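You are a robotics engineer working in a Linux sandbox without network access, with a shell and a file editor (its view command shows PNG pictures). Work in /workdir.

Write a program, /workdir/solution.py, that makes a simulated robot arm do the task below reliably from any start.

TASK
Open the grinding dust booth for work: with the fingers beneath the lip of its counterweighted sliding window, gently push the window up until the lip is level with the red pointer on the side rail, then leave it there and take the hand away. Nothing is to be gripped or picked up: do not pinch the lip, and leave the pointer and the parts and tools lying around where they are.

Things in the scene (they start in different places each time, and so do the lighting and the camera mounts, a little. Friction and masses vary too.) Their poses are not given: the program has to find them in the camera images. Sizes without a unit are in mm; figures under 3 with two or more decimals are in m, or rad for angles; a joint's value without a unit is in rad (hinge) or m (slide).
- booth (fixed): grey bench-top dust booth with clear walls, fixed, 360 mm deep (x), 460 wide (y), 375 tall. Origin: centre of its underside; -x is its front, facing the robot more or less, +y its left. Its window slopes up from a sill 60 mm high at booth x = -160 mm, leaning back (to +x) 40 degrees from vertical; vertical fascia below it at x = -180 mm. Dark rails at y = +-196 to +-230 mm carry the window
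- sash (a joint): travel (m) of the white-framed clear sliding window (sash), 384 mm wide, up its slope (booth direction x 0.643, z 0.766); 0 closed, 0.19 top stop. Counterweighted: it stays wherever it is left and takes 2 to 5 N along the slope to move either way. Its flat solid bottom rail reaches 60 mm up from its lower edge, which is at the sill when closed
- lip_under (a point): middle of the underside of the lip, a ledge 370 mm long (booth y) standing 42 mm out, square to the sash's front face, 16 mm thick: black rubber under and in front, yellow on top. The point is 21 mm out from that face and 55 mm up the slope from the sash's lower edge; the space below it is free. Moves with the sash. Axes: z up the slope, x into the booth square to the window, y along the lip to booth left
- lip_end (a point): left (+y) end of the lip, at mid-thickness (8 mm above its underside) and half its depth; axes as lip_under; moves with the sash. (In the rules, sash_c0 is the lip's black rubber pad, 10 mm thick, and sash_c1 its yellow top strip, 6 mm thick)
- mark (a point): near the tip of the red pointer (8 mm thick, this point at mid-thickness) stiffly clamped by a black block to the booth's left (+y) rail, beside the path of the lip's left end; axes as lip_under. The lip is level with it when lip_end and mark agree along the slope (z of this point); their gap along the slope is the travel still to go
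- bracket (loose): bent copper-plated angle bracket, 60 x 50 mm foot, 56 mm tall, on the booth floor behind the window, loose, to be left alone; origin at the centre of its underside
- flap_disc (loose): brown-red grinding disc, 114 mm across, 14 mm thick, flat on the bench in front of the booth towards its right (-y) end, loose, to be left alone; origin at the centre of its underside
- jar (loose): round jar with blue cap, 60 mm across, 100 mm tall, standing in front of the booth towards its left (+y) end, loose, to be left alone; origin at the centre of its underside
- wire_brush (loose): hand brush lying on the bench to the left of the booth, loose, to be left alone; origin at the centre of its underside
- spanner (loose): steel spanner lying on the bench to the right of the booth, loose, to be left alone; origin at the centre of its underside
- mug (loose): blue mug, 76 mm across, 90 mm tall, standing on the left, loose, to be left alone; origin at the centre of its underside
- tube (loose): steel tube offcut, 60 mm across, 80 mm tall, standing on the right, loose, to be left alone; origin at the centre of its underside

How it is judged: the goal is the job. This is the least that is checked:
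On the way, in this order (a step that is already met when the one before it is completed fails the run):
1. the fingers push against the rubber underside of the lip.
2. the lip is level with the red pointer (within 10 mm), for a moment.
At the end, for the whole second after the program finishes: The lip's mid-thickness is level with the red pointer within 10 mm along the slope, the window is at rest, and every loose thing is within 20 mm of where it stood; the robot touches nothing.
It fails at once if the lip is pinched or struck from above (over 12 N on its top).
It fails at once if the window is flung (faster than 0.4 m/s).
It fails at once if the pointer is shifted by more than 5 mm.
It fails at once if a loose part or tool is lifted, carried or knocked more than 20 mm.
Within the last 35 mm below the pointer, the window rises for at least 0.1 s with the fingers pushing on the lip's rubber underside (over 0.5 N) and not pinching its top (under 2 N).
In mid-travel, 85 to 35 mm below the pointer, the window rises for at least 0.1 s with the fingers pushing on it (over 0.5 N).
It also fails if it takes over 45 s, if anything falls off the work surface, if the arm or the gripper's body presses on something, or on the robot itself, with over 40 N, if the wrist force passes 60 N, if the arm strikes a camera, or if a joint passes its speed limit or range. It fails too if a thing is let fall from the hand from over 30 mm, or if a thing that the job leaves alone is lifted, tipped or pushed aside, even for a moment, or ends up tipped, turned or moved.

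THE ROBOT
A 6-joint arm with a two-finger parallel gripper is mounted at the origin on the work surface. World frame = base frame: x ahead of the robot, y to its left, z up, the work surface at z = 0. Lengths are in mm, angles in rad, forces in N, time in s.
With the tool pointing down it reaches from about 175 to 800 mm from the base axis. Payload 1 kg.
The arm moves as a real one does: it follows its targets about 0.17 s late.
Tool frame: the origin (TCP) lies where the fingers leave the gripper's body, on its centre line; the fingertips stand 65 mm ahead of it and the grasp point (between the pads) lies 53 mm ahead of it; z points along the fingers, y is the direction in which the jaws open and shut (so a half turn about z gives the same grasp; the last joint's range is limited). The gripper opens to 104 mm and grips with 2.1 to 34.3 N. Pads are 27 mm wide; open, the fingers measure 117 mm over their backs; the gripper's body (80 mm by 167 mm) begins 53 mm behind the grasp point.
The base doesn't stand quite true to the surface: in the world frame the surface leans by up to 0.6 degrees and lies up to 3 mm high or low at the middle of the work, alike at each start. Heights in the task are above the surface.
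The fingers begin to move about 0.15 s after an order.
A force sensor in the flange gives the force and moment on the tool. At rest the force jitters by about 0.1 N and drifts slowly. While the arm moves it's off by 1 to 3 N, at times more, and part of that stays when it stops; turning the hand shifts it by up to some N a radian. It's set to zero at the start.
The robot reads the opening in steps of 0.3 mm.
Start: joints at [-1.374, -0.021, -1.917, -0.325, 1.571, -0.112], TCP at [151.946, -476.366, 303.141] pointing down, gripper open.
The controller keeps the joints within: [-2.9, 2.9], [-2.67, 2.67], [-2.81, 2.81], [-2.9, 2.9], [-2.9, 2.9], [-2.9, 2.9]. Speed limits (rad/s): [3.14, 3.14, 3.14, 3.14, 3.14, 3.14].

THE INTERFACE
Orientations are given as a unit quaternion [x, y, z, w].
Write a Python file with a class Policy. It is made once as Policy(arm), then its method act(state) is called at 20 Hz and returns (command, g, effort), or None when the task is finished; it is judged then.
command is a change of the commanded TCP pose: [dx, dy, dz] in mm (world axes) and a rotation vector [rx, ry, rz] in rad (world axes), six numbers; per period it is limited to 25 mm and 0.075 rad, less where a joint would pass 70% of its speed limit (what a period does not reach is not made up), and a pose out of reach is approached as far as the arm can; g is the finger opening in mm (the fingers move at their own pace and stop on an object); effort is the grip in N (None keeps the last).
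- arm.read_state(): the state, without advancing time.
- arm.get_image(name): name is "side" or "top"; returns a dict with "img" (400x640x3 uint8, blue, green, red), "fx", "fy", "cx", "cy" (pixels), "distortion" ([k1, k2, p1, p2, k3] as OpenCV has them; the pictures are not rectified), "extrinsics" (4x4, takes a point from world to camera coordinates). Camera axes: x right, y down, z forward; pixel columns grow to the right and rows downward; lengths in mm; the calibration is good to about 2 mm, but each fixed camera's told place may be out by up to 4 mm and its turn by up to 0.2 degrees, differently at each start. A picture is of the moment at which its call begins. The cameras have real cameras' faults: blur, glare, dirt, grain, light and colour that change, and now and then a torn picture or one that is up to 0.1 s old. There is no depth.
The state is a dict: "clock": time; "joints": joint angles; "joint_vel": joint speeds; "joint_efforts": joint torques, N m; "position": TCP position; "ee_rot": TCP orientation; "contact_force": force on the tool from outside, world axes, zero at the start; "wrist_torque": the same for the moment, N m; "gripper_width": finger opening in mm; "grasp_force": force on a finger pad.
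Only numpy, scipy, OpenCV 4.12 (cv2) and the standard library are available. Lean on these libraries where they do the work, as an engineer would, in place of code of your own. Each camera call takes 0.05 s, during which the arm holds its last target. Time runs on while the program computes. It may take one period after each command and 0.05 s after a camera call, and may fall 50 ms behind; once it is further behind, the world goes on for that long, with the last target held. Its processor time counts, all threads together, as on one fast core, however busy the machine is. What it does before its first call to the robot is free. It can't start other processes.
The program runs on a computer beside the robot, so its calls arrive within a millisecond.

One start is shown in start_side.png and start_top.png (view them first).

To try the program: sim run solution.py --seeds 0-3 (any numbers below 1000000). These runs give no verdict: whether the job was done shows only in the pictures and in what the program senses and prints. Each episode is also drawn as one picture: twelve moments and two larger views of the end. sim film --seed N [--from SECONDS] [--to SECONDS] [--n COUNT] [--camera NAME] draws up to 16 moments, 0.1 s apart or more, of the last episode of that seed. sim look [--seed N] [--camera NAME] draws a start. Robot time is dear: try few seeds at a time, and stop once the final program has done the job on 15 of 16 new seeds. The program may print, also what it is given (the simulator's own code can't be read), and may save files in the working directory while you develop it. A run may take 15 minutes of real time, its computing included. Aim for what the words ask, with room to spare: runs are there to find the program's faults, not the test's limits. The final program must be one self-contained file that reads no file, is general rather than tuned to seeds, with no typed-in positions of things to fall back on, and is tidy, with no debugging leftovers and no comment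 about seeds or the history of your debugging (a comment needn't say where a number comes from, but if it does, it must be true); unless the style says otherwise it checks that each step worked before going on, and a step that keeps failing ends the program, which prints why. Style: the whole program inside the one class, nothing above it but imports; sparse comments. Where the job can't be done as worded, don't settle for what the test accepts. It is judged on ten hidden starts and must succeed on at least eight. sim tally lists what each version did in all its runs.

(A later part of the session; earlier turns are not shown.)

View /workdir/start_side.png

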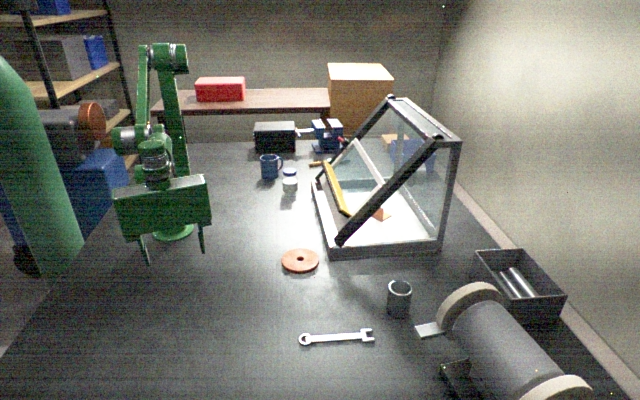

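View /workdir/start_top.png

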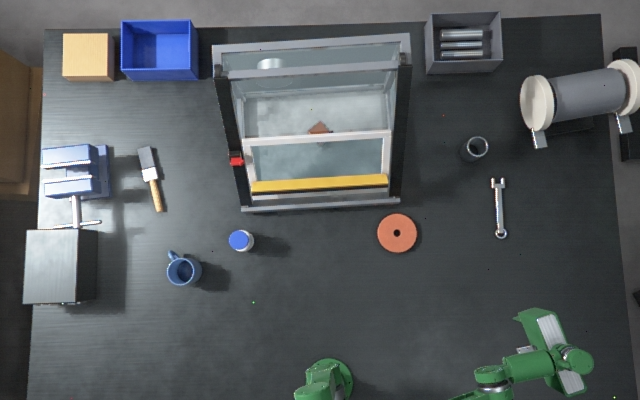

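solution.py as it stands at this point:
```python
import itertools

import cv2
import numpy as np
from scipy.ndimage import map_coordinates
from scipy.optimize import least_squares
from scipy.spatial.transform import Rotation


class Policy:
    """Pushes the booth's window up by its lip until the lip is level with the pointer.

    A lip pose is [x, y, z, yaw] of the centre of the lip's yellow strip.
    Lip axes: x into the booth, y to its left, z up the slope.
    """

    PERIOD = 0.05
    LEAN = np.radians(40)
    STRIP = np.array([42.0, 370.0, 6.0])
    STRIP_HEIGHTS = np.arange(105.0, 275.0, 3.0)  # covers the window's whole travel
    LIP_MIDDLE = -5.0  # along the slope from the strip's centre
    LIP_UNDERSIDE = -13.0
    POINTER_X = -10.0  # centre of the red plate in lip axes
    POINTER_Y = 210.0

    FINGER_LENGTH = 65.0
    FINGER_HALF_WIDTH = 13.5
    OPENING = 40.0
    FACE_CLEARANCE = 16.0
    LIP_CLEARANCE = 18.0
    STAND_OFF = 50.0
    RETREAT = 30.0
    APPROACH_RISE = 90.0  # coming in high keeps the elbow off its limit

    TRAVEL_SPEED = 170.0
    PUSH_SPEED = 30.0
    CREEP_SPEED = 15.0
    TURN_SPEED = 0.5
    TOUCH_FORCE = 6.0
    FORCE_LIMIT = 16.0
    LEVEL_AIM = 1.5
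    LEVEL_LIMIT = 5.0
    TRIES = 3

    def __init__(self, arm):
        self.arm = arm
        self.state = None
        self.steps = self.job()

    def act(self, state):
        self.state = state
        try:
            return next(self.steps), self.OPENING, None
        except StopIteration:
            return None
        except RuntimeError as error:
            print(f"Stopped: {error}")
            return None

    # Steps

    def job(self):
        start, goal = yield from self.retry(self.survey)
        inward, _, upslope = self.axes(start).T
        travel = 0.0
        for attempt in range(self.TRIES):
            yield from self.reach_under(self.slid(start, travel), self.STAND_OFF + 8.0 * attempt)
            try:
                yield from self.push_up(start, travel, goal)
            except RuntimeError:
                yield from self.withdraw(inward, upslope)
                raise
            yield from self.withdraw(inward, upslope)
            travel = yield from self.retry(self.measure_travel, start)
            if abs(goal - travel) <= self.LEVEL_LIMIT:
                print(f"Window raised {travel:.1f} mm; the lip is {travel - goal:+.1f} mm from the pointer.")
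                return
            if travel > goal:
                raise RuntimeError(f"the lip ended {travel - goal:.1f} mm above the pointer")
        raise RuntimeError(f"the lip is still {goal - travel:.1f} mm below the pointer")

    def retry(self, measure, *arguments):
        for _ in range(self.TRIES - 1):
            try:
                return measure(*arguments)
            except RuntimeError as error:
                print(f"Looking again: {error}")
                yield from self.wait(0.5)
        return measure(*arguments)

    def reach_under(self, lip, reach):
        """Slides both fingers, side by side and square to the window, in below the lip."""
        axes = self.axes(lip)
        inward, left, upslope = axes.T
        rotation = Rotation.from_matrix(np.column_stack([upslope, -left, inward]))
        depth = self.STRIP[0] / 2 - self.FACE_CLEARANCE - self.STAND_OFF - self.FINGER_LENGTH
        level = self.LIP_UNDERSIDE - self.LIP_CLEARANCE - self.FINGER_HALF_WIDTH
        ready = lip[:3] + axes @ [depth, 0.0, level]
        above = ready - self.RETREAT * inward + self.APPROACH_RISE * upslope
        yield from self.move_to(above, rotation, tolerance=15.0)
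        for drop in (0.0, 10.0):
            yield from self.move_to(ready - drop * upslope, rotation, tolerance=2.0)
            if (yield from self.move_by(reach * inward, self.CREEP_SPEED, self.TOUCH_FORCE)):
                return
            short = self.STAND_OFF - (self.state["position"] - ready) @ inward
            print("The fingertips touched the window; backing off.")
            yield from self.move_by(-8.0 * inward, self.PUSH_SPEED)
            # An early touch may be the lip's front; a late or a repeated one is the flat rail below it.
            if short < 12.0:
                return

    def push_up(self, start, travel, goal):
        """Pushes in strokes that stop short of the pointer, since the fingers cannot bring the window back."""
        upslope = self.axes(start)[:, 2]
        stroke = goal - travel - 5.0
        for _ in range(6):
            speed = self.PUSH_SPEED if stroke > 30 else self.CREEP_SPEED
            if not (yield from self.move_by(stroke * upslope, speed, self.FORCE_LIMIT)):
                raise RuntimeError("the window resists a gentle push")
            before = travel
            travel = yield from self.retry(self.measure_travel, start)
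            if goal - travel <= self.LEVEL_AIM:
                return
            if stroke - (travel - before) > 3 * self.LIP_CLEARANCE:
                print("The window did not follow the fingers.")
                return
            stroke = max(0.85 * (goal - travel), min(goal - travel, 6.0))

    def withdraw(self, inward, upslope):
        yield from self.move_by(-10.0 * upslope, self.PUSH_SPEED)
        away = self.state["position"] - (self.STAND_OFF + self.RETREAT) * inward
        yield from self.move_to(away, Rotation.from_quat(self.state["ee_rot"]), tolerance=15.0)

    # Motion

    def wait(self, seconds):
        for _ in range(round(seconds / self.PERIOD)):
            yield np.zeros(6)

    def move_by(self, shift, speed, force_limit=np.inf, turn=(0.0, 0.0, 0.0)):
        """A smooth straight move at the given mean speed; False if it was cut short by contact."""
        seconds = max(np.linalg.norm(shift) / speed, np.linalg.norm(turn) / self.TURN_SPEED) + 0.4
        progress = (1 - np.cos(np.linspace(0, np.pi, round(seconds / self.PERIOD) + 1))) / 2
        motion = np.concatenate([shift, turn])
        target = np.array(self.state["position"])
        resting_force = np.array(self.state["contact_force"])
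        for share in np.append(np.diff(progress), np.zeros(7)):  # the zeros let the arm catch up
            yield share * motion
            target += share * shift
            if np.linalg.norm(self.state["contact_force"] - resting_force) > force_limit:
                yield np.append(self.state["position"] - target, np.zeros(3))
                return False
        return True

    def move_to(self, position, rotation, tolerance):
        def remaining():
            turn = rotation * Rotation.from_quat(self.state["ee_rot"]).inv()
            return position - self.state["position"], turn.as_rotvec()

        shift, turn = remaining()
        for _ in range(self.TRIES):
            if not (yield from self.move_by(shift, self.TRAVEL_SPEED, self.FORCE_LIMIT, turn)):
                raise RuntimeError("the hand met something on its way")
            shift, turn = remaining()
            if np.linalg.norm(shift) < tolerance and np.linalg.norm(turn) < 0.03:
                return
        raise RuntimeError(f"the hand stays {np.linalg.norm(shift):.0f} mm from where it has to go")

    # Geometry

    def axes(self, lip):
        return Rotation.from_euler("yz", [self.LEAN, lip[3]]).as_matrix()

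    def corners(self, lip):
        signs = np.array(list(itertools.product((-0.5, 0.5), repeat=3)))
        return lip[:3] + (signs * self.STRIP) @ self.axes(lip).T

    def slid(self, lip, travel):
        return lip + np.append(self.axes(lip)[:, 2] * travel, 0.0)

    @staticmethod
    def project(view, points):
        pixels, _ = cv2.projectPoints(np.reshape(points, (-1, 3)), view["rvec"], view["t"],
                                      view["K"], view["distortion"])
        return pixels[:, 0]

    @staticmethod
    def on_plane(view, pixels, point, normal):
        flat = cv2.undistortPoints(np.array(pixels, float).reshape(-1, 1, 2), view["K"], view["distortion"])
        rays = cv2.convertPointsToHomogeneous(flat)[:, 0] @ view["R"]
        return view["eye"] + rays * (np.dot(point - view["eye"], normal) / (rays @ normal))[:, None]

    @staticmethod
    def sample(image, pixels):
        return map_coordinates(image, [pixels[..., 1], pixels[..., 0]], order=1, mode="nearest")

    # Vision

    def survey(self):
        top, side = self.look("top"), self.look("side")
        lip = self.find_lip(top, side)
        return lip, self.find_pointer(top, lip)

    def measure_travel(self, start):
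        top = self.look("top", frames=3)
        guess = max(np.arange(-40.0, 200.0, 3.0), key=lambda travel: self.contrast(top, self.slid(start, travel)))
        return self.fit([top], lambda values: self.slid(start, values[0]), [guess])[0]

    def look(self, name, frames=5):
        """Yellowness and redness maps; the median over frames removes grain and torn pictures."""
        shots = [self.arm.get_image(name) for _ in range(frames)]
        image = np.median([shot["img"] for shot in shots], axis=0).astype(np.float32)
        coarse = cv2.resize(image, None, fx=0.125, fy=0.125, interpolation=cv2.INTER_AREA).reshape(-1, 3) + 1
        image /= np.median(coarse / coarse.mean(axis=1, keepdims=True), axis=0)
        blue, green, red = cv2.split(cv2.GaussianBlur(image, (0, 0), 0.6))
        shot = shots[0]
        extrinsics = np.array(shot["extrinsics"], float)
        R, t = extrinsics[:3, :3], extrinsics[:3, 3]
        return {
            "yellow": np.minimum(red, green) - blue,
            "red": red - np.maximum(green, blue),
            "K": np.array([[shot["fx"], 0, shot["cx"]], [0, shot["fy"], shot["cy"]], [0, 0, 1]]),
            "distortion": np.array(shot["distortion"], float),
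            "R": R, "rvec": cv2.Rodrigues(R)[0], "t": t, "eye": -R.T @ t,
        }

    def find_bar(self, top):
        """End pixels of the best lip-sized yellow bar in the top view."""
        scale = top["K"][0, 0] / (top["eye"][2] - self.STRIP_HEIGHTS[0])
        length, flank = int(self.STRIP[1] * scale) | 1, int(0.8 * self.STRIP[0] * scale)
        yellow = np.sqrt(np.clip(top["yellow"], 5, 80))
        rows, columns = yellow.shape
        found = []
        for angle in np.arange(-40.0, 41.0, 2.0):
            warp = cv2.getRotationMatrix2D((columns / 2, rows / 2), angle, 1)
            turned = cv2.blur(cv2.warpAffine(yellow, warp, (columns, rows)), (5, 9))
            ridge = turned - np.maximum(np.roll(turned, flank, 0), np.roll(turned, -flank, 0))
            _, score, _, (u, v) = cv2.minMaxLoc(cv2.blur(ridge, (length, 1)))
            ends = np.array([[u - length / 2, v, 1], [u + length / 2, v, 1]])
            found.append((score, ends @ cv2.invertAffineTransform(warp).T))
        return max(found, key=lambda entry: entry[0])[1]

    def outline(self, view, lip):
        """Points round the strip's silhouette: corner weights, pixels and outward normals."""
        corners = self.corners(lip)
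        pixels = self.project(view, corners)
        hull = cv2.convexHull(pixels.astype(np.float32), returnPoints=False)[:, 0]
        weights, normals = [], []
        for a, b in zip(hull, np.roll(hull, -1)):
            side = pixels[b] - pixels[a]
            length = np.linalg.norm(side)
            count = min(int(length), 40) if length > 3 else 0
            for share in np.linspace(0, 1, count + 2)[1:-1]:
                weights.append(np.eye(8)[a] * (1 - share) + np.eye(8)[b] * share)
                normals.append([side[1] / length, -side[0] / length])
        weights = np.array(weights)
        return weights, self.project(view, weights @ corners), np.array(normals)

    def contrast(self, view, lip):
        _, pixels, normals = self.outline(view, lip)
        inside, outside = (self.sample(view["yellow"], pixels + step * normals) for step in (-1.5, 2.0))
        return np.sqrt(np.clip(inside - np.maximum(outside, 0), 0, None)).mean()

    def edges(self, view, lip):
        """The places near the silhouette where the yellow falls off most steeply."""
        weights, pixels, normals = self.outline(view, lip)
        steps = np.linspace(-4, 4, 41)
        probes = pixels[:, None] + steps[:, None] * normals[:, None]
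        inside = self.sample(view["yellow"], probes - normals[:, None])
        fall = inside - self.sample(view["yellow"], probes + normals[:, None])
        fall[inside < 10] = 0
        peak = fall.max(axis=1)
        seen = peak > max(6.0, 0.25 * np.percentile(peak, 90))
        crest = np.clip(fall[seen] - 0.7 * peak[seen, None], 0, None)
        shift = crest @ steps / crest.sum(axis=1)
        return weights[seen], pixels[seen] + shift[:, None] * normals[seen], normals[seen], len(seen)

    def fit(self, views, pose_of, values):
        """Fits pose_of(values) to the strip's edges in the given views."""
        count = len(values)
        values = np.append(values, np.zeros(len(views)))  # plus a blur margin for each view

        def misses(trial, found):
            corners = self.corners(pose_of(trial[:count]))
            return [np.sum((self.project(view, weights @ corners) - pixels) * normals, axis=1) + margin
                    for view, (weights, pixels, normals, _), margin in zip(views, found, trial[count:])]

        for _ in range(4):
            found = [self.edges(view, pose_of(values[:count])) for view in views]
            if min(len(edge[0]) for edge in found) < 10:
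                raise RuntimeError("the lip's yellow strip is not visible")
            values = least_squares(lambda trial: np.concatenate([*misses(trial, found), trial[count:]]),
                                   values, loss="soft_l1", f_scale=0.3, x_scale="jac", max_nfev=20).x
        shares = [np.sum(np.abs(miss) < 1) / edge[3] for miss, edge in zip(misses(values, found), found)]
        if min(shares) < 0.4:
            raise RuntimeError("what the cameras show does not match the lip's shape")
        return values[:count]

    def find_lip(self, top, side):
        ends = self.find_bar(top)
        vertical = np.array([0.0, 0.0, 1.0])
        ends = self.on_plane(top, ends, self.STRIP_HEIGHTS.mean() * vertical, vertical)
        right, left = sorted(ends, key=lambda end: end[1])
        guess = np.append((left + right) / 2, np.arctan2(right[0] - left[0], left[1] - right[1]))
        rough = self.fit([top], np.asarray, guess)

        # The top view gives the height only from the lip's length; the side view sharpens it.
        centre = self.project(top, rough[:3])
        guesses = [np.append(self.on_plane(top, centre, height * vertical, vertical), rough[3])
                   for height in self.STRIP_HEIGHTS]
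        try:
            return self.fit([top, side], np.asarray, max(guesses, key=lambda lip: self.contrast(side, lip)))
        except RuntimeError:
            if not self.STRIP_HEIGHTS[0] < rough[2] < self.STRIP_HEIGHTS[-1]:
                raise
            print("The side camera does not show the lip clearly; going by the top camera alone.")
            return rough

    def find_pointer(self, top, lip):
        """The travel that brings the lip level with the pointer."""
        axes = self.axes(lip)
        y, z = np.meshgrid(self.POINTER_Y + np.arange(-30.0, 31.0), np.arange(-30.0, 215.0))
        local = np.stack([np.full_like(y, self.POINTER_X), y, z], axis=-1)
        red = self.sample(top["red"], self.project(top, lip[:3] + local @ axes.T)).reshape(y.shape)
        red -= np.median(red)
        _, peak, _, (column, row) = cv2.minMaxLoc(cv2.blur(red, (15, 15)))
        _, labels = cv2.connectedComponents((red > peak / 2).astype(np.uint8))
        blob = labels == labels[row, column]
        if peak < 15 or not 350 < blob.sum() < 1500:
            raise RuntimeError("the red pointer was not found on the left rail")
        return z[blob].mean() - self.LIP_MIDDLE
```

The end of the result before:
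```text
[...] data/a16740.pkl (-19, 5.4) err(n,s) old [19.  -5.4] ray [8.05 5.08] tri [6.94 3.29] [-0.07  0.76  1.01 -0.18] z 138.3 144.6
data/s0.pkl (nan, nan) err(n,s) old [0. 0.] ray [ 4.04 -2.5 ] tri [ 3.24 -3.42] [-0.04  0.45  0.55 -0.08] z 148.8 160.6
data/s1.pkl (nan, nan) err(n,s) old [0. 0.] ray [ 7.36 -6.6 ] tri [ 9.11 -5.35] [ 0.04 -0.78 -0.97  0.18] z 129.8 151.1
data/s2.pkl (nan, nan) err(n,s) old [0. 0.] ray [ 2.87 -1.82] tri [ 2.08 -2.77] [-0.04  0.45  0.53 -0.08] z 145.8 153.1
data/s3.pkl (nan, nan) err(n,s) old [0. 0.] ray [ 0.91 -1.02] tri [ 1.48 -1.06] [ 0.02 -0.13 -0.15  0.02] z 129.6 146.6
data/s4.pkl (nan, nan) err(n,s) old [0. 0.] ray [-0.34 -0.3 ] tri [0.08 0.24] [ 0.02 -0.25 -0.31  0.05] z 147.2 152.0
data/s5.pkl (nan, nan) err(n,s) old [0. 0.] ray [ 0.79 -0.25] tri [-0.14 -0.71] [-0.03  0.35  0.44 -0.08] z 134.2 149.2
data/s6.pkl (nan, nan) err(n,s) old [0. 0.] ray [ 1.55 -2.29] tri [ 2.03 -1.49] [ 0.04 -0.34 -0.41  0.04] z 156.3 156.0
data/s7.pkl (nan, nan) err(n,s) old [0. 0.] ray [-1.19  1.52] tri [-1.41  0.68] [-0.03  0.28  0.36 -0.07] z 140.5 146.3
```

```bash
cd /workdir; python3 - <<'E'
s=open('solution.py').read()
a=s.index("        try:\n            return self.fit([top, side]");b=s.index("    def find_pointer")
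s=s[:a]+'''        guess = max(guesses, key=lambda lip: self.contrast(side, lip))
        across = side["R"][:2]
        try:
            offset = self.fit(side, lambda values: guess + np.append(values @ across, 0.0), [0.0, 0.0])
        except RuntimeError:
            if not self.STRIP_HEIGHTS[0] < rough[2] < self.STRIP_HEIGHTS[-1]:
                raise
            print("The side camera does not show the lip clearly; going by the top camera alone.")
            return rough
        centre = self.project(side, guess[:3] + offset @ across)
        return min(guesses, key=lambda lip: np.linalg.norm(self.project(side, lip[:3]) - centre))

'''+s[b:]
a=s.index("    def fit(");b=s.index("    def find_lip")
s=s[:a]+'''    def fit(self, view, pose_of, values):
        """Fits the lip pose pose_of(values) to the strip's edges in one view."""
        values = np.append(values, 0.0)  # the last value is a margin for blur, in pixels

        def misses(trial, weights, pixels, normals):
            model = self.project(view, weights @ self.corners(pose_of(trial[:-1])))
            return np.append(np.sum((model - pixels) * normals, axis=1) + trial[-1], trial[-1])

        for _ in range(4):
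            weights, pixels, normals, sought = self.edges(view, pose_of(values[:-1]))
            if len(pixels) < 10:
                raise RuntimeError("the lip's yellow strip is not visible")
            result = least_squares(misses, values, args=(weights, pixels, normals),
                                   loss="soft_l1", f_scale=0.3, x_scale="jac", max_nfev=20)
            values = result.x
        if np.sum(np.abs(result.fun) < 1) < 0.4 * sought:
            raise RuntimeError("what the camera shows does not match the lip's shape")
        return values[:-1]

'''+s[b:]
s=s.replace("self.fit([top],","self.fit(top,").replace("275.0, 3.0","275.0, 2.0").replace("FACE_CLEARANCE = 16.0","FACE_CLEARANCE = 18.0")
open('solution.py','w').write(s)
E
python3 off.py 'data/[as]*.pkl' && sim run solution.py --seeds 200-215 | grep -v drawn
python3 - <<'E'
import cv2,glob,numpy as np
F=[cv2.imread(glob.glob(f'/workdir/pics/film_*_{i}.png')[0]) for i in range(200,216)]
T=[f[700:1020,70:540] for f in F]
cv2.imwrite('/workdir/M.png',np.vstack([np.hstack(T[i:i+4]) for i in range(0,16,4)]))
D=[cv2.resize(cv2.addWeighted(f[:225,:300],.5,f[450:675,900:1200],.5,0)[40:205,60:240],None,fx=2.5,fy=2.5,interpolation=cv2.INTER_CUBIC) for f in F]
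cv2.imwrite('/workdir/D.png',np.vstack([np.hstack(D[i:i+4]) for i in range(0,16,4)]))
E
```

View /workdir/M.png

View /workdir/D.png

```text
data/a14836.pkl [535.5  -18.82 145.    -0.18] [0] gap 128.2 t 0.29 ptr [-10.97 210.05 123.1 ] [-0.04  0.26  0.37 -0.07]
data/a16740.pkl [560.   104.12 139.     0.  ] [0] gap 95.9 t 0.29 ptr [-11.23 208.56  90.11] [-0.06  0.55  0.85 -0.17]
data/a18122.pkl [543.34  72.02 129.     0.2 ] [0] gap 114.0 t 0.27 ptr [-15.82 207.43 114.42] [ 0.01 -0.24 -0.35  0.07]
data/a2957.pkl [568.34 -19.64 149.    -0.22] [0] gap 135.1 t 0.26 ptr [-11.76 208.94 130.15] [-0.06  0.43  0.63 -0.13]
data/a4179.pkl [560.37  74.19 135.    -0.1 ] [0] gap 120.9 t 0.27 ptr [ -5.91 208.22 111.53] [-0.04  0.36  0.54 -0.12]
data/a8965.pkl [505.55 -60.86 129.     0.03] [0] gap 121.5 t 0.29 ptr [-10.4  209.52 117.22] [ 0.01 -0.04 -0.06  0.01]
data/s0.pkl [568.34 -19.61 149.    -0.22] [0] gap 135.1 t 0.27 ptr [-11.69 208.93 130.15] [-0.06  0.42  0.61 -0.12]
data/s1.pkl [543.34  72.01 129.     0.2 ] [0] gap 114.0 t 0.28 ptr [-15.78 207.44 114.41] [ 0.01 -0.24 -0.35  0.07]
data/s2.pkl [535.46 -18.75 145.    -0.18] [0] gap 128.1 t 0.29 ptr [-11.02 209.98 123.06] [-0.04  0.26  0.36 -0.07]
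data/s3.pkl [505.55 -60.93 129.     0.03] [0] gap 121.5 t 0.29 ptr [-10.43 209.56 117.23] [ 0.01 -0.04 -0.05  0.01]
data/s4.pkl [580.61  23.08 147.    -0.19] [0] gap 101.8 t 0.27 ptr [-11.67 207.88  98.34] [ 0.   -0.02 -0.02  0.  ]
data/s5.pkl [560.38  74.18 135.    -0.1 ] [0] gap 120.9 t 0.28 ptr [ -6.22 208.16 111.68] [-0.05  0.38  0.57 -0.12]
data/s6.pkl [555.71 -28.03 157.    -0.05] [0] gap 107.7 t 0.29 ptr [-10.39 208.96 103.91] [ 0.03 -0.25 -0.36  0.05]
data/s7.pkl [550.4   92.72 141.    -0.12] [0] gap 147.5 t 0.28 ptr [-12.03 208.05 143.11] [-0.04  0.27  0.42 -0.1 ]
seed 200: ran (21.98 s, 0.18 s of it while the program computed)
  peaks (forces smoothed over 0.04 s; joint_speed as a share of its limit): {'wrist_N': 6.06, 'joint_speed': 0.26}
  printed:
    Window raised 116.3 mm; the lip is +0.4 mm from the pointer.
seed 201: ran (21.67 s, 0.17 s of it while the program computed)
  peaks (forces smoothed over 0.04 s; joint_speed as a share of its limit): {'wrist_N': 5.07, 'joint_speed': 0.26}
  printed:
    Window raised 110.7 mm; the lip is +0.5 mm from the pointer.
seed 202: ran (21.57 s, 0.17 s of it while the program computed)
  peaks (forces smoothed over 0.04 s; joint_speed as a share of its limit): {'wrist_N': 5.63, 'joint_speed': 0.29}
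  printed:
    Window raised 115.2 mm; the lip is +0.1 mm from the pointer.
seed 203: ran (23.03 s, 0.18 s of it while the program computed)
  peaks (forces smoothed over 0.04 s; joint_speed as a share of its limit): {'wrist_N': 5.76, 'joint_speed': 0.27}
  printed:
    Window raised 147.6 mm; the lip is +0.2 mm from the pointer.
seed 204: ran (21.87 s, 0.28 s of it while the program computed)
  peaks (forces smoothed over 0.04 s; joint_speed as a share of its limit): {'wrist_N': 6.66, 'joint_speed': 0.27}
  printed:
    Window raised 106.1 mm; the lip is +0.6 mm from the pointer.
seed 205: ran (21.13 s, 0.33 s of it while the program computed)
  peaks (forces smoothed over 0.04 s; joint_speed as a share of its limit): {'wrist_N': 5.79, 'joint_speed': 0.27}
  printed:
    Window raised 89.6 mm; the lip is +0.6 mm from the pointer.
seed 206: ran (20.53 s, 0.18 s of it while the program computed)
  peaks (forces smoothed over 0.04 s; joint_speed as a share of its limit): {'wrist_N': 4.89, 'joint_speed': 0.26}
  printed:
    Window raised 72.8 mm; the lip is +0.6 mm from the pointer.
seed 207: ran (21.45 s, 0.3 s of it while the program computed)
  peaks (forces smoothed over 0.04 s; joint_speed as a share of its limit): {'wrist_N': 6.61, 'joint_speed': 0.28}
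  printed:
    Window raised 102.8 mm; the lip is +0.5 mm from the pointer.
seed 208: ran (22.37 s, 0.22 s of it while the program computed)
  peaks (forces smoothed over 0.04 s; joint_speed as a share of its limit): {'wrist_N': 5.95, 'joint_speed': 0.25}
  printed:
    Window raised 122.9 mm; the lip is +0.3 mm from the pointer.
seed 209: ran (22.84 s, 0.34 s of it while the program computed)
  peaks (forces smoothed over 0.04 s; joint_speed as a share of its limit): {'wrist_N': 4.82, 'joint_speed': 0.27}
  printed:
    Window raised 143.7 mm; the lip is +0.6 mm from the pointer.
seed 210: ran (22.22 s, 0.22 s of it while the program computed)
  peaks (forces smoothed over 0.04 s; joint_speed as a share of its limit): {'wrist_N': 4.06, 'joint_speed': 0.28}
  printed:
    Window raised 132.9 mm; the lip is +0.2 mm from the pointer.
seed 211: ran (22.82 s, 0.17 s of it while the program computed)
  peaks (forces smoothed over 0.04 s; joint_speed as a share of its limit): {'wrist_N': 6.43, 'joint_speed': 0.28}
  printed:
    Window raised 155.7 mm; the lip is +0.5 mm from the pointer.
seed 212: ran (21.19 s, 0.19 s of it while the program computed)
  peaks (forces smoothed over 0.04 s; joint_speed as a share of its limit): {'wrist_N': 4.07, 'joint_speed': 0.27}
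  printed:
    Window raised 98.0 mm; the lip is +0.5 mm from the pointer.
seed 213: ran (23.33 s, 0.18 s of it while the program computed)
  peaks (forces smoothed over 0.04 s; joint_speed as a share of its limit): {'wrist_N': 5.58, 'joint_speed': 0.28}
  printed:
    Window raised 143.7 mm; the lip is -0.2 mm from the pointer.
seed 214: ran (22.47 s, 0.17 s of it while the program computed)
  peaks (forces smoothed over 0.04 s; joint_speed as a share of its limit): {'wrist_N': 6.3, 'joint_speed': 0.25}
  printed:
    Window raised 140.7 mm; the lip is +0.3 mm from the pointer.
seed 215: ran (20.46 s, 0.21 s of it while the program computed)
  peaks (forces smoothed over 0.04 s; joint_speed as a share of its limit): {'wrist_N': 4.18, 'joint_speed': 0.23}
  printed:
    Window raised 82.5 mm; the lip is +0.5 mm from the pointer.
16 run
```

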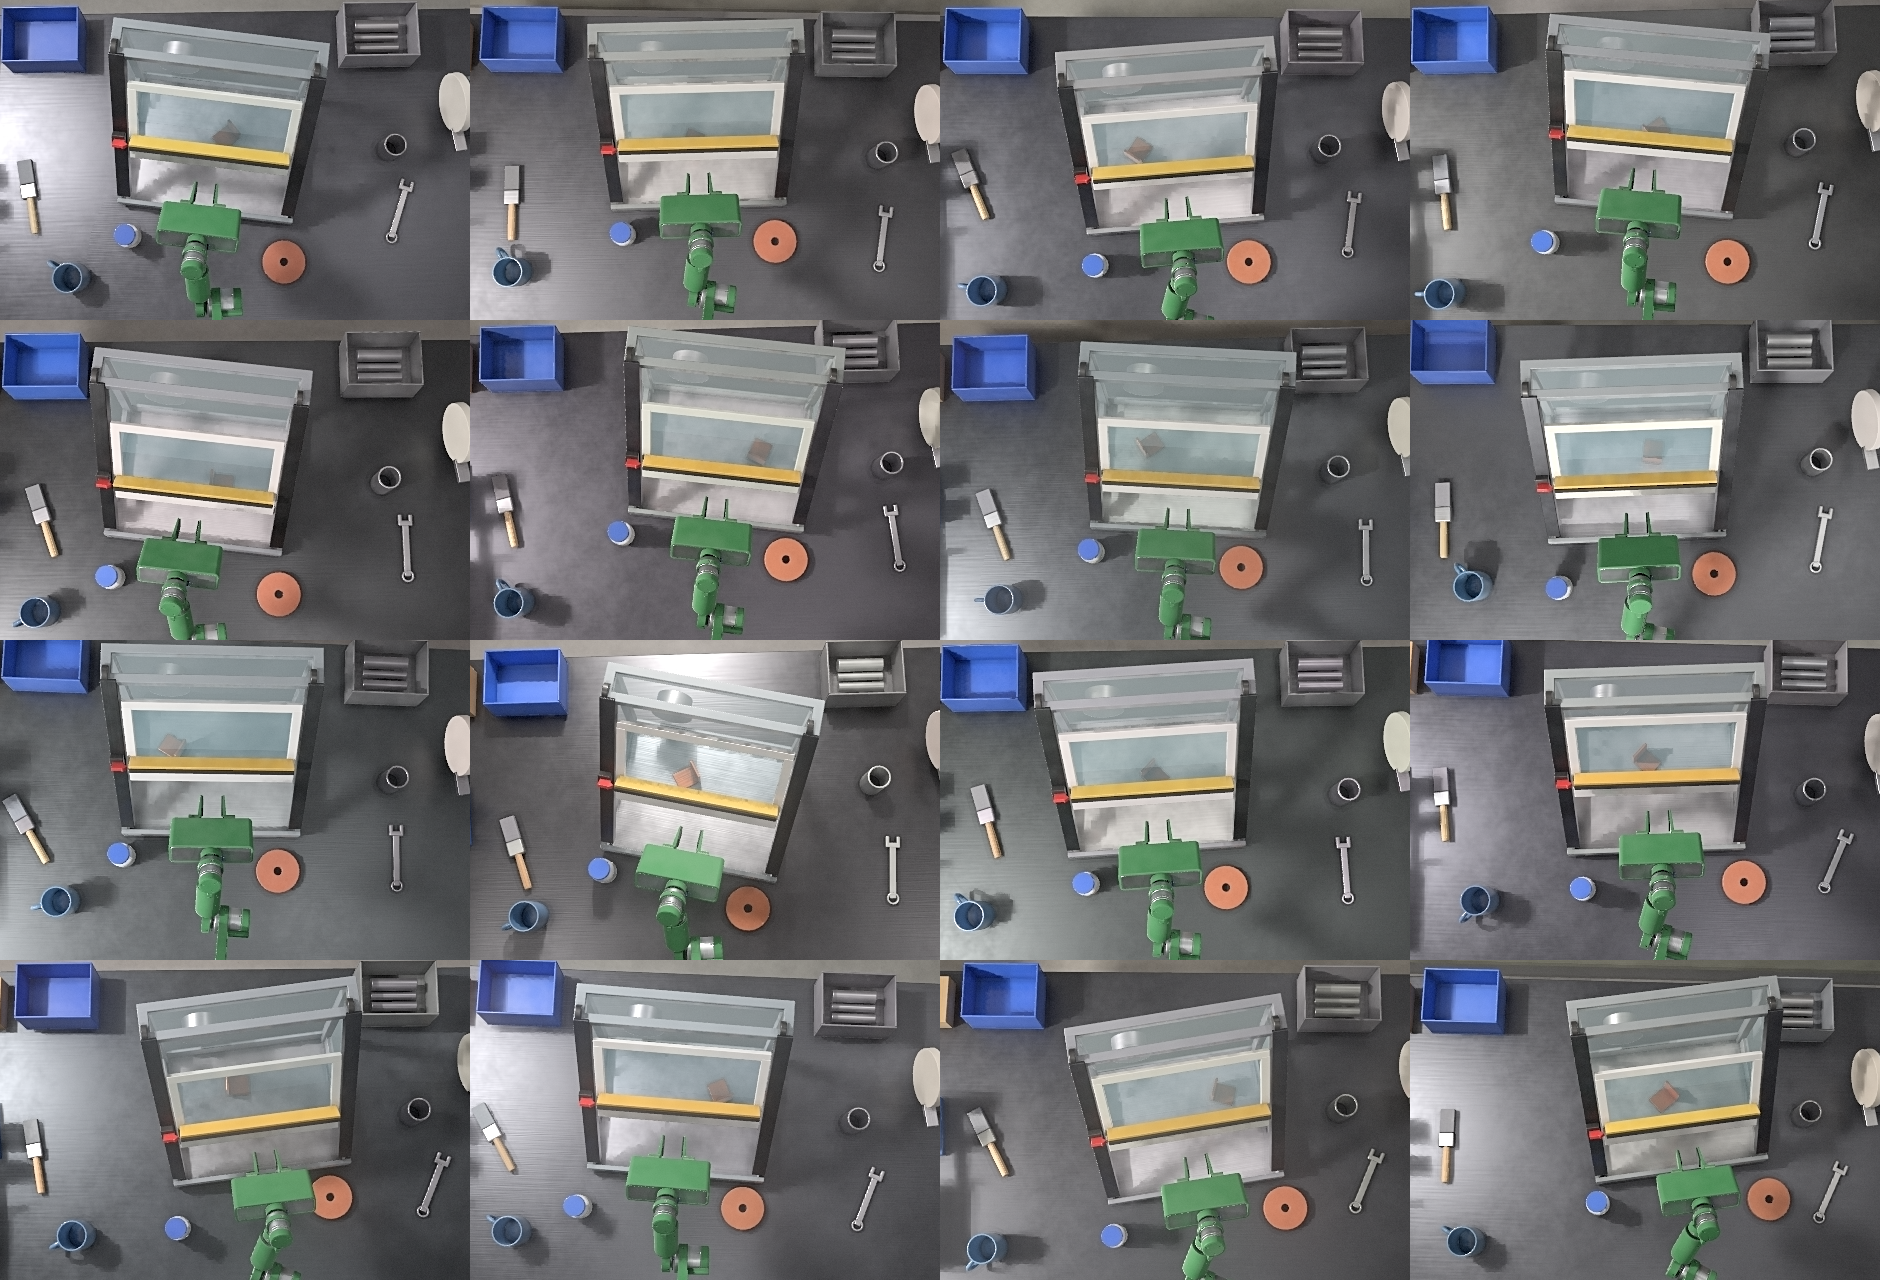

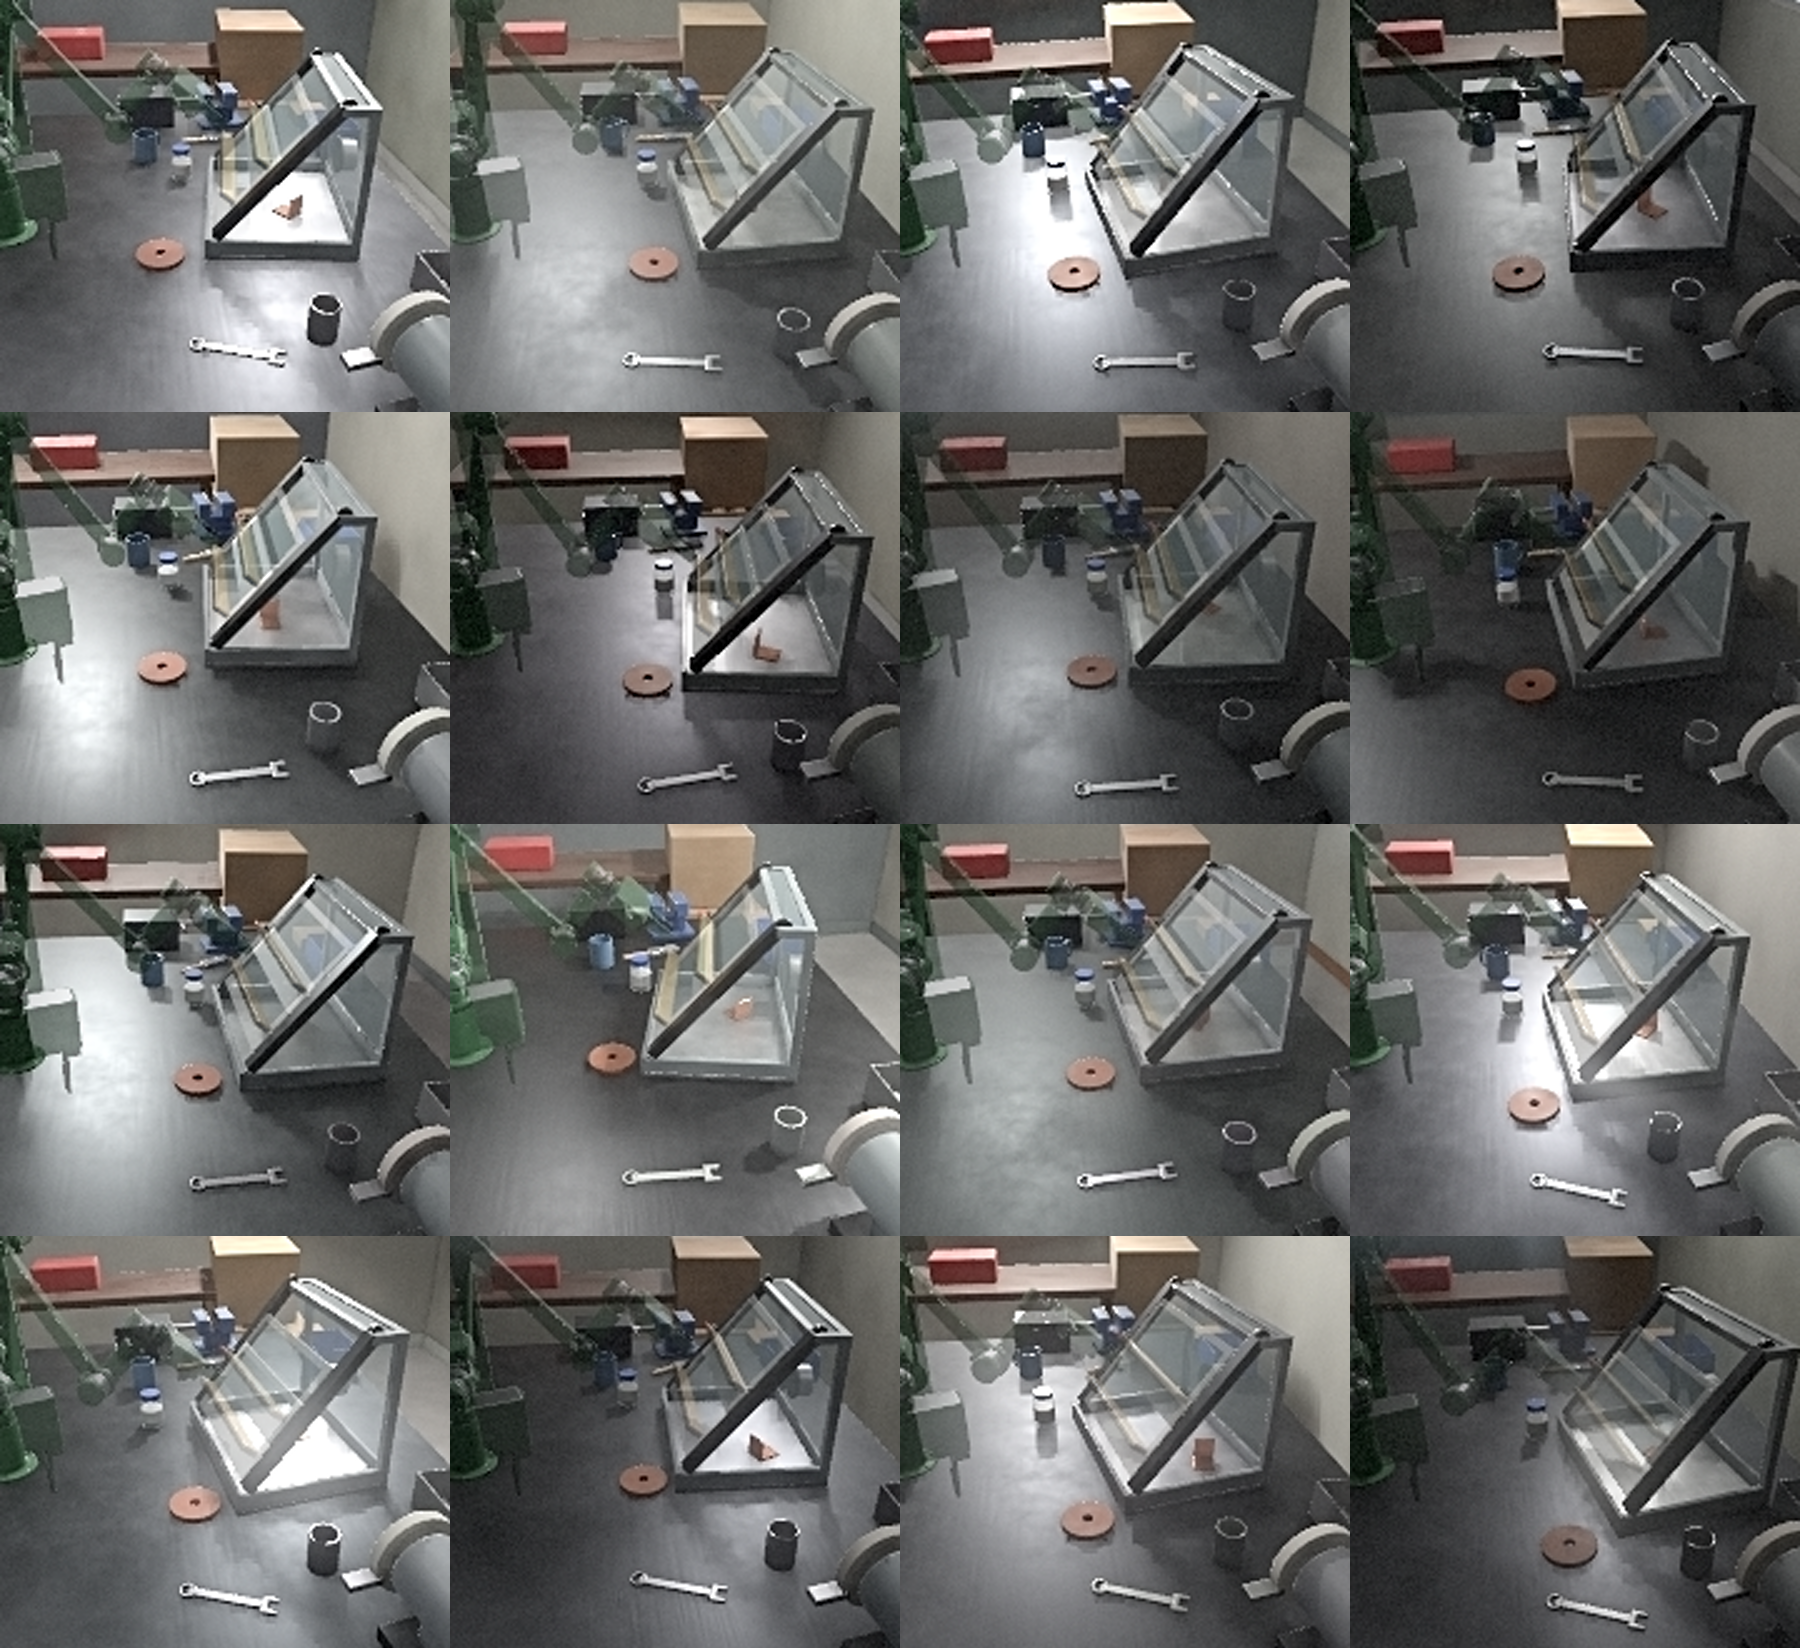

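```bash
cd /workdir; sim tally; sed -n 85,108p solution.py; sed -n '170,$p' solution.py; grep -nE "open\(|pickle|seed" solution.py
```

```text
version 1, cap.py: 8 runs, on seeds 0-7; peak wrist force 0 N, highest fall 0 mm, largest shift of a thing to be left alone 0 mm
version 2, dbg.py: 1 runs, on seeds 3; peak wrist force 4 N, highest fall 0 mm, largest shift of a thing to be left alone 0 mm
version 3, dbg.py: 4 runs, on seeds 0-2,5; peak wrist force 6 N, highest fall 0 mm, largest shift of a thing to be left alone 0 mm
version 4, inj_a.py: 1 runs, on seeds 3; peak wrist force 10 N, highest fall 0 mm, largest shift of a thing to be left alone 0 mm
version 5, inj_b.py: 1 runs, on seeds 3; peak wrist force 13 N, highest fall 0 mm, largest shift of a thing to be left alone 0 mm
version 6, inj_c.py: 1 runs, on seeds 5; peak wrist force 4 N, highest fall 0 mm, largest shift of a thing to be left alone 0 mm
version 7, inj_b.py: 1 runs, on seeds 3; peak wrist force 13 N, highest fall 0 mm, largest shift of a thing to be left alone 0 mm
version 8, solution.py: 8 runs, on seeds 100-107; peak wrist force 8 N, highest fall 0 mm, largest shift of a thing to be left alone 0 mm
version 9, dbg.py: 1 runs, on seeds 105; peak wrist force 9 N, highest fall 0 mm, largest shift of a thing to be left alone 0 mm
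version 10, solution.py as it stands: 16 runs, on seeds 200-215; peak wrist force 7 N, highest fall 0 mm, largest shift of a thing to be left alone 0 mm
                return measure(*arguments)
            except RuntimeError as error:
                print(f"Looking again: {error}")
                yield from self.wait(0.5)
        return measure(*arguments)

    def reach_under(self, lip, reach):
        """Slides both fingers, side by side and square to the window, in below the lip."""
        axes = self.axes(lip)
        inward, left, upslope = axes.T
        rotation = Rotation.from_matrix(np.column_stack([upslope, -left, inward]))
        depth = self.STRIP[0] / 2 - self.FACE_CLEARANCE - self.STAND_OFF - self.FINGER_LENGTH
        level = self.LIP_UNDERSIDE - self.LIP_CLEARANCE - self.FINGER_HALF_WIDTH
        ready = lip[:3] + axes @ [depth, 0.0, level]
        above = ready - self.RETREAT * inward + self.APPROACH_RISE * upslope
        yield from self.move_to(above, rotation, tolerance=15.0)
        for drop in (0.0, 10.0):
            yield from self.move_to(ready - drop * upslope, rotation, tolerance=2.0)
            if (yield from self.move_by(reach * inward, self.CREEP_SPEED, self.TOUCH_FORCE)):
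                return
            short = self.STAND_OFF - (self.state["position"] - ready) @ inward
            print("The fingertips touched the window; backing off.")
            yield from self.move_by(-8.0 * inward, self.PUSH_SPEED)
            # An early touch may be the lip's front; a late or a repeated one is the flat rail below it.

    def axes(self, lip):
        return Rotation.from_euler("yz", [self.LEAN, lip[3]]).as_matrix()

    def corners(self, lip):
        signs = np.array(list(itertools.product((-0.5, 0.5), repeat=3)))
        return lip[:3] + (signs * self.STRIP) @ self.axes(lip).T

    def slid(self, lip, travel):
        return lip + np.append(self.axes(lip)[:, 2] * travel, 0.0)

    @staticmethod
    def project(view, points):
        pixels, _ = cv2.projectPoints(np.reshape(points, (-1, 3)), view["rvec"], view["t"],
                                      view["K"], view["distortion"])
        return pixels[:, 0]

    @staticmethod
    def on_plane(view, pixels, point, normal):
        flat = cv2.undistortPoints(np.array(pixels, float).reshape(-1, 1, 2), view["K"], view["distortion"])
        rays = cv2.convertPointsToHomogeneous(flat)[:, 0] @ view["R"]
        return view["eye"] + rays * (np.dot(point - view["eye"], normal) / (rays @ normal))[:, None]

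    @staticmethod
    def sample(image, pixels):
        return map_coordinates(image, [pixels[..., 1], pixels[..., 0]], order=1, mode="nearest")

    # Vision

    def survey(self):
        top, side = self.look("top"), self.look("side")
        lip = self.find_lip(top, side)
        return lip, self.find_pointer(top, lip)

    def measure_travel(self, start):
        top = self.look("top", frames=3)
        guess = max(np.arange(-40.0, 200.0, 3.0), key=lambda travel: self.contrast(top, self.slid(start, travel)))
        return self.fit(top, lambda values: self.slid(start, values[0]), [guess])[0]

    def look(self, name, frames=5):
        """Yellowness and redness maps; the median over frames removes grain and torn pictures."""
        shots = [self.arm.get_image(name) for _ in range(frames)]
        image = np.median([shot["img"] for shot in shots], axis=0).astype(np.float32)
        coarse = cv2.resize(image, None, fx=0.125, fy=0.125, interpolation=cv2.INTER_AREA).reshape(-1, 3) + 1
        image /= np.median(coarse / coarse.mean(axis=1, keepdims=True), axis=0)
        blue, green, red = cv2.split(cv2.GaussianBlur(image, (0, 0), 0.6))
        shot = shots[0]
        extrinsics = np.array(shot["extrinsics"], float)
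        R, t = extrinsics[:3, :3], extrinsics[:3, 3]
        return {
            "yellow": np.minimum(red, green) - blue,
            "red": red - np.maximum(green, blue),
            "K": np.array([[shot["fx"], 0, shot["cx"]], [0, shot["fy"], shot["cy"]], [0, 0, 1]]),
            "distortion": np.array(shot["distortion"], float),
            "R": R, "rvec": cv2.Rodrigues(R)[0], "t": t, "eye": -R.T @ t,
        }

    def find_bar(self, top):
        """End pixels of the best lip-sized yellow bar in the top view."""
        scale = top["K"][0, 0] / (top["eye"][2] - self.STRIP_HEIGHTS[0])
        length, flank = int(self.STRIP[1] * scale) | 1, int(0.8 * self.STRIP[0] * scale)
        yellow = np.sqrt(np.clip(top["yellow"], 5, 80))
        rows, columns = yellow.shape
        found = []
        for angle in np.arange(-40.0, 41.0, 2.0):
            warp = cv2.getRotationMatrix2D((columns / 2, rows / 2), angle, 1)
            turned = cv2.blur(cv2.warpAffine(yellow, warp, (columns, rows)), (5, 9))
            ridge = turned - np.maximum(np.roll(turned, flank, 0), np.roll(turned, -flank, 0))
            _, score, _, (u, v) = cv2.minMaxLoc(cv2.blur(ridge, (length, 1)))
            ends = np.array([[u - length / 2, v, 1], [u + length / 2, v, 1]])
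            found.append((score, ends @ cv2.invertAffineTransform(warp).T))
        return max(found, key=lambda entry: entry[0])[1]

    def outline(self, view, lip):
        """Points round the strip's silhouette: corner weights, pixels and outward normals."""
        corners = self.corners(lip)
        pixels = self.project(view, corners)
        hull = cv2.convexHull(pixels.astype(np.float32), returnPoints=False)[:, 0]
        weights, normals = [], []
        for a, b in zip(hull, np.roll(hull, -1)):
            side = pixels[b] - pixels[a]
            length = np.linalg.norm(side)
            count = min(int(length), 40) if length > 3 else 0
            for share in np.linspace(0, 1, count + 2)[1:-1]:
                weights.append(np.eye(8)[a] * (1 - share) + np.eye(8)[b] * share)
                normals.append([side[1] / length, -side[0] / length])
        weights = np.array(weights)
        return weights, self.project(view, weights @ corners), np.array(normals)

    def contrast(self, view, lip):
        _, pixels, normals = self.outline(view, lip)
        inside, outside = (self.sample(view["yellow"], pixels + step * normals) for step in (-1.5, 2.0))
        return np.sqrt(np.clip(inside - np.maximum(outside, 0), 0, None)).mean()

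    def edges(self, view, lip):
        """The places near the silhouette where the yellow falls off most steeply."""
        weights, pixels, normals = self.outline(view, lip)
        steps = np.linspace(-4, 4, 41)
        probes = pixels[:, None] + steps[:, None] * normals[:, None]
        inside = self.sample(view["yellow"], probes - normals[:, None])
        fall = inside - self.sample(view["yellow"], probes + normals[:, None])
        fall[inside < 10] = 0
        peak = fall.max(axis=1)
        seen = peak > max(6.0, 0.25 * np.percentile(peak, 90))
        crest = np.clip(fall[seen] - 0.7 * peak[seen, None], 0, None)
        shift = crest @ steps / crest.sum(axis=1)
        return weights[seen], pixels[seen] + shift[:, None] * normals[seen], normals[seen], len(seen)

    def fit(self, view, pose_of, values):
        """Fits the lip pose pose_of(values) to the strip's edges in one view."""
        values = np.append(values, 0.0)  # the last value is a margin for blur, in pixels

        def misses(trial, weights, pixels, normals):
            model = self.project(view, weights @ self.corners(pose_of(trial[:-1])))
            return np.append(np.sum((model - pixels) * normals, axis=1) + trial[-1], trial[-1])

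        for _ in range(4):
            weights, pixels, normals, sought = self.edges(view, pose_of(values[:-1]))
            if len(pixels) < 10:
                raise RuntimeError("the lip's yellow strip is not visible")
            result = least_squares(misses, values, args=(weights, pixels, normals),
                                   loss="soft_l1", f_scale=0.3, x_scale="jac", max_nfev=20)
            values = result.x
        if np.sum(np.abs(result.fun) < 1) < 0.4 * sought:
            raise RuntimeError("what the camera shows does not match the lip's shape")
        return values[:-1]

    def find_lip(self, top, side):
        ends = self.find_bar(top)
        vertical = np.array([0.0, 0.0, 1.0])
        ends = self.on_plane(top, ends, self.STRIP_HEIGHTS.mean() * vertical, vertical)
        right, left = sorted(ends, key=lambda end: end[1])
        guess = np.append((left + right) / 2, np.arctan2(right[0] - left[0], left[1] - right[1]))
        rough = self.fit(top, np.asarray, guess)

        # The top view gives the height only from the lip's length; the side view sharpens it.
        centre = self.project(top, rough[:3])
        guesses = [np.append(self.on_plane(top, centre, height * vertical, vertical), rough[3])
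                   for height in self.STRIP_HEIGHTS]
        guess = max(guesses, key=lambda lip: self.contrast(side, lip))
        across = side["R"][:2]
        try:
            offset = self.fit(side, lambda values: guess + np.append(values @ across, 0.0), [0.0, 0.0])
        except RuntimeError:
            if not self.STRIP_HEIGHTS[0] < rough[2] < self.STRIP_HEIGHTS[-1]:
                raise
            print("The side camera does not show the lip clearly; going by the top camera alone.")
            return rough
        centre = self.project(side, guess[:3] + offset @ across)
        return min(guesses, key=lambda lip: np.linalg.norm(self.project(side, lip[:3]) - centre))

    def find_pointer(self, top, lip):
        """The travel that brings the lip level with the pointer."""
        axes = self.axes(lip)
        y, z = np.meshgrid(self.POINTER_Y + np.arange(-30.0, 31.0), np.arange(-30.0, 215.0))
        local = np.stack([np.full_like(y, self.POINTER_X), y, z], axis=-1)
        red = self.sample(top["red"], self.project(top, lip[:3] + local @ axes.T)).reshape(y.shape)
        red -= np.median(red)
        _, peak, _, (column, row) = cv2.minMaxLoc(cv2.blur(red, (15, 15)))
        _, labels = cv2.connectedComponents((red > peak / 2).astype(np.uint8))
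        blob = labels == labels[row, column]
        if peak < 15 or not 350 < blob.sum() < 1500:
            raise RuntimeError("the red pointer was not found on the left rail")
        return z[blob].mean() - self.LIP_MIDDLE
```

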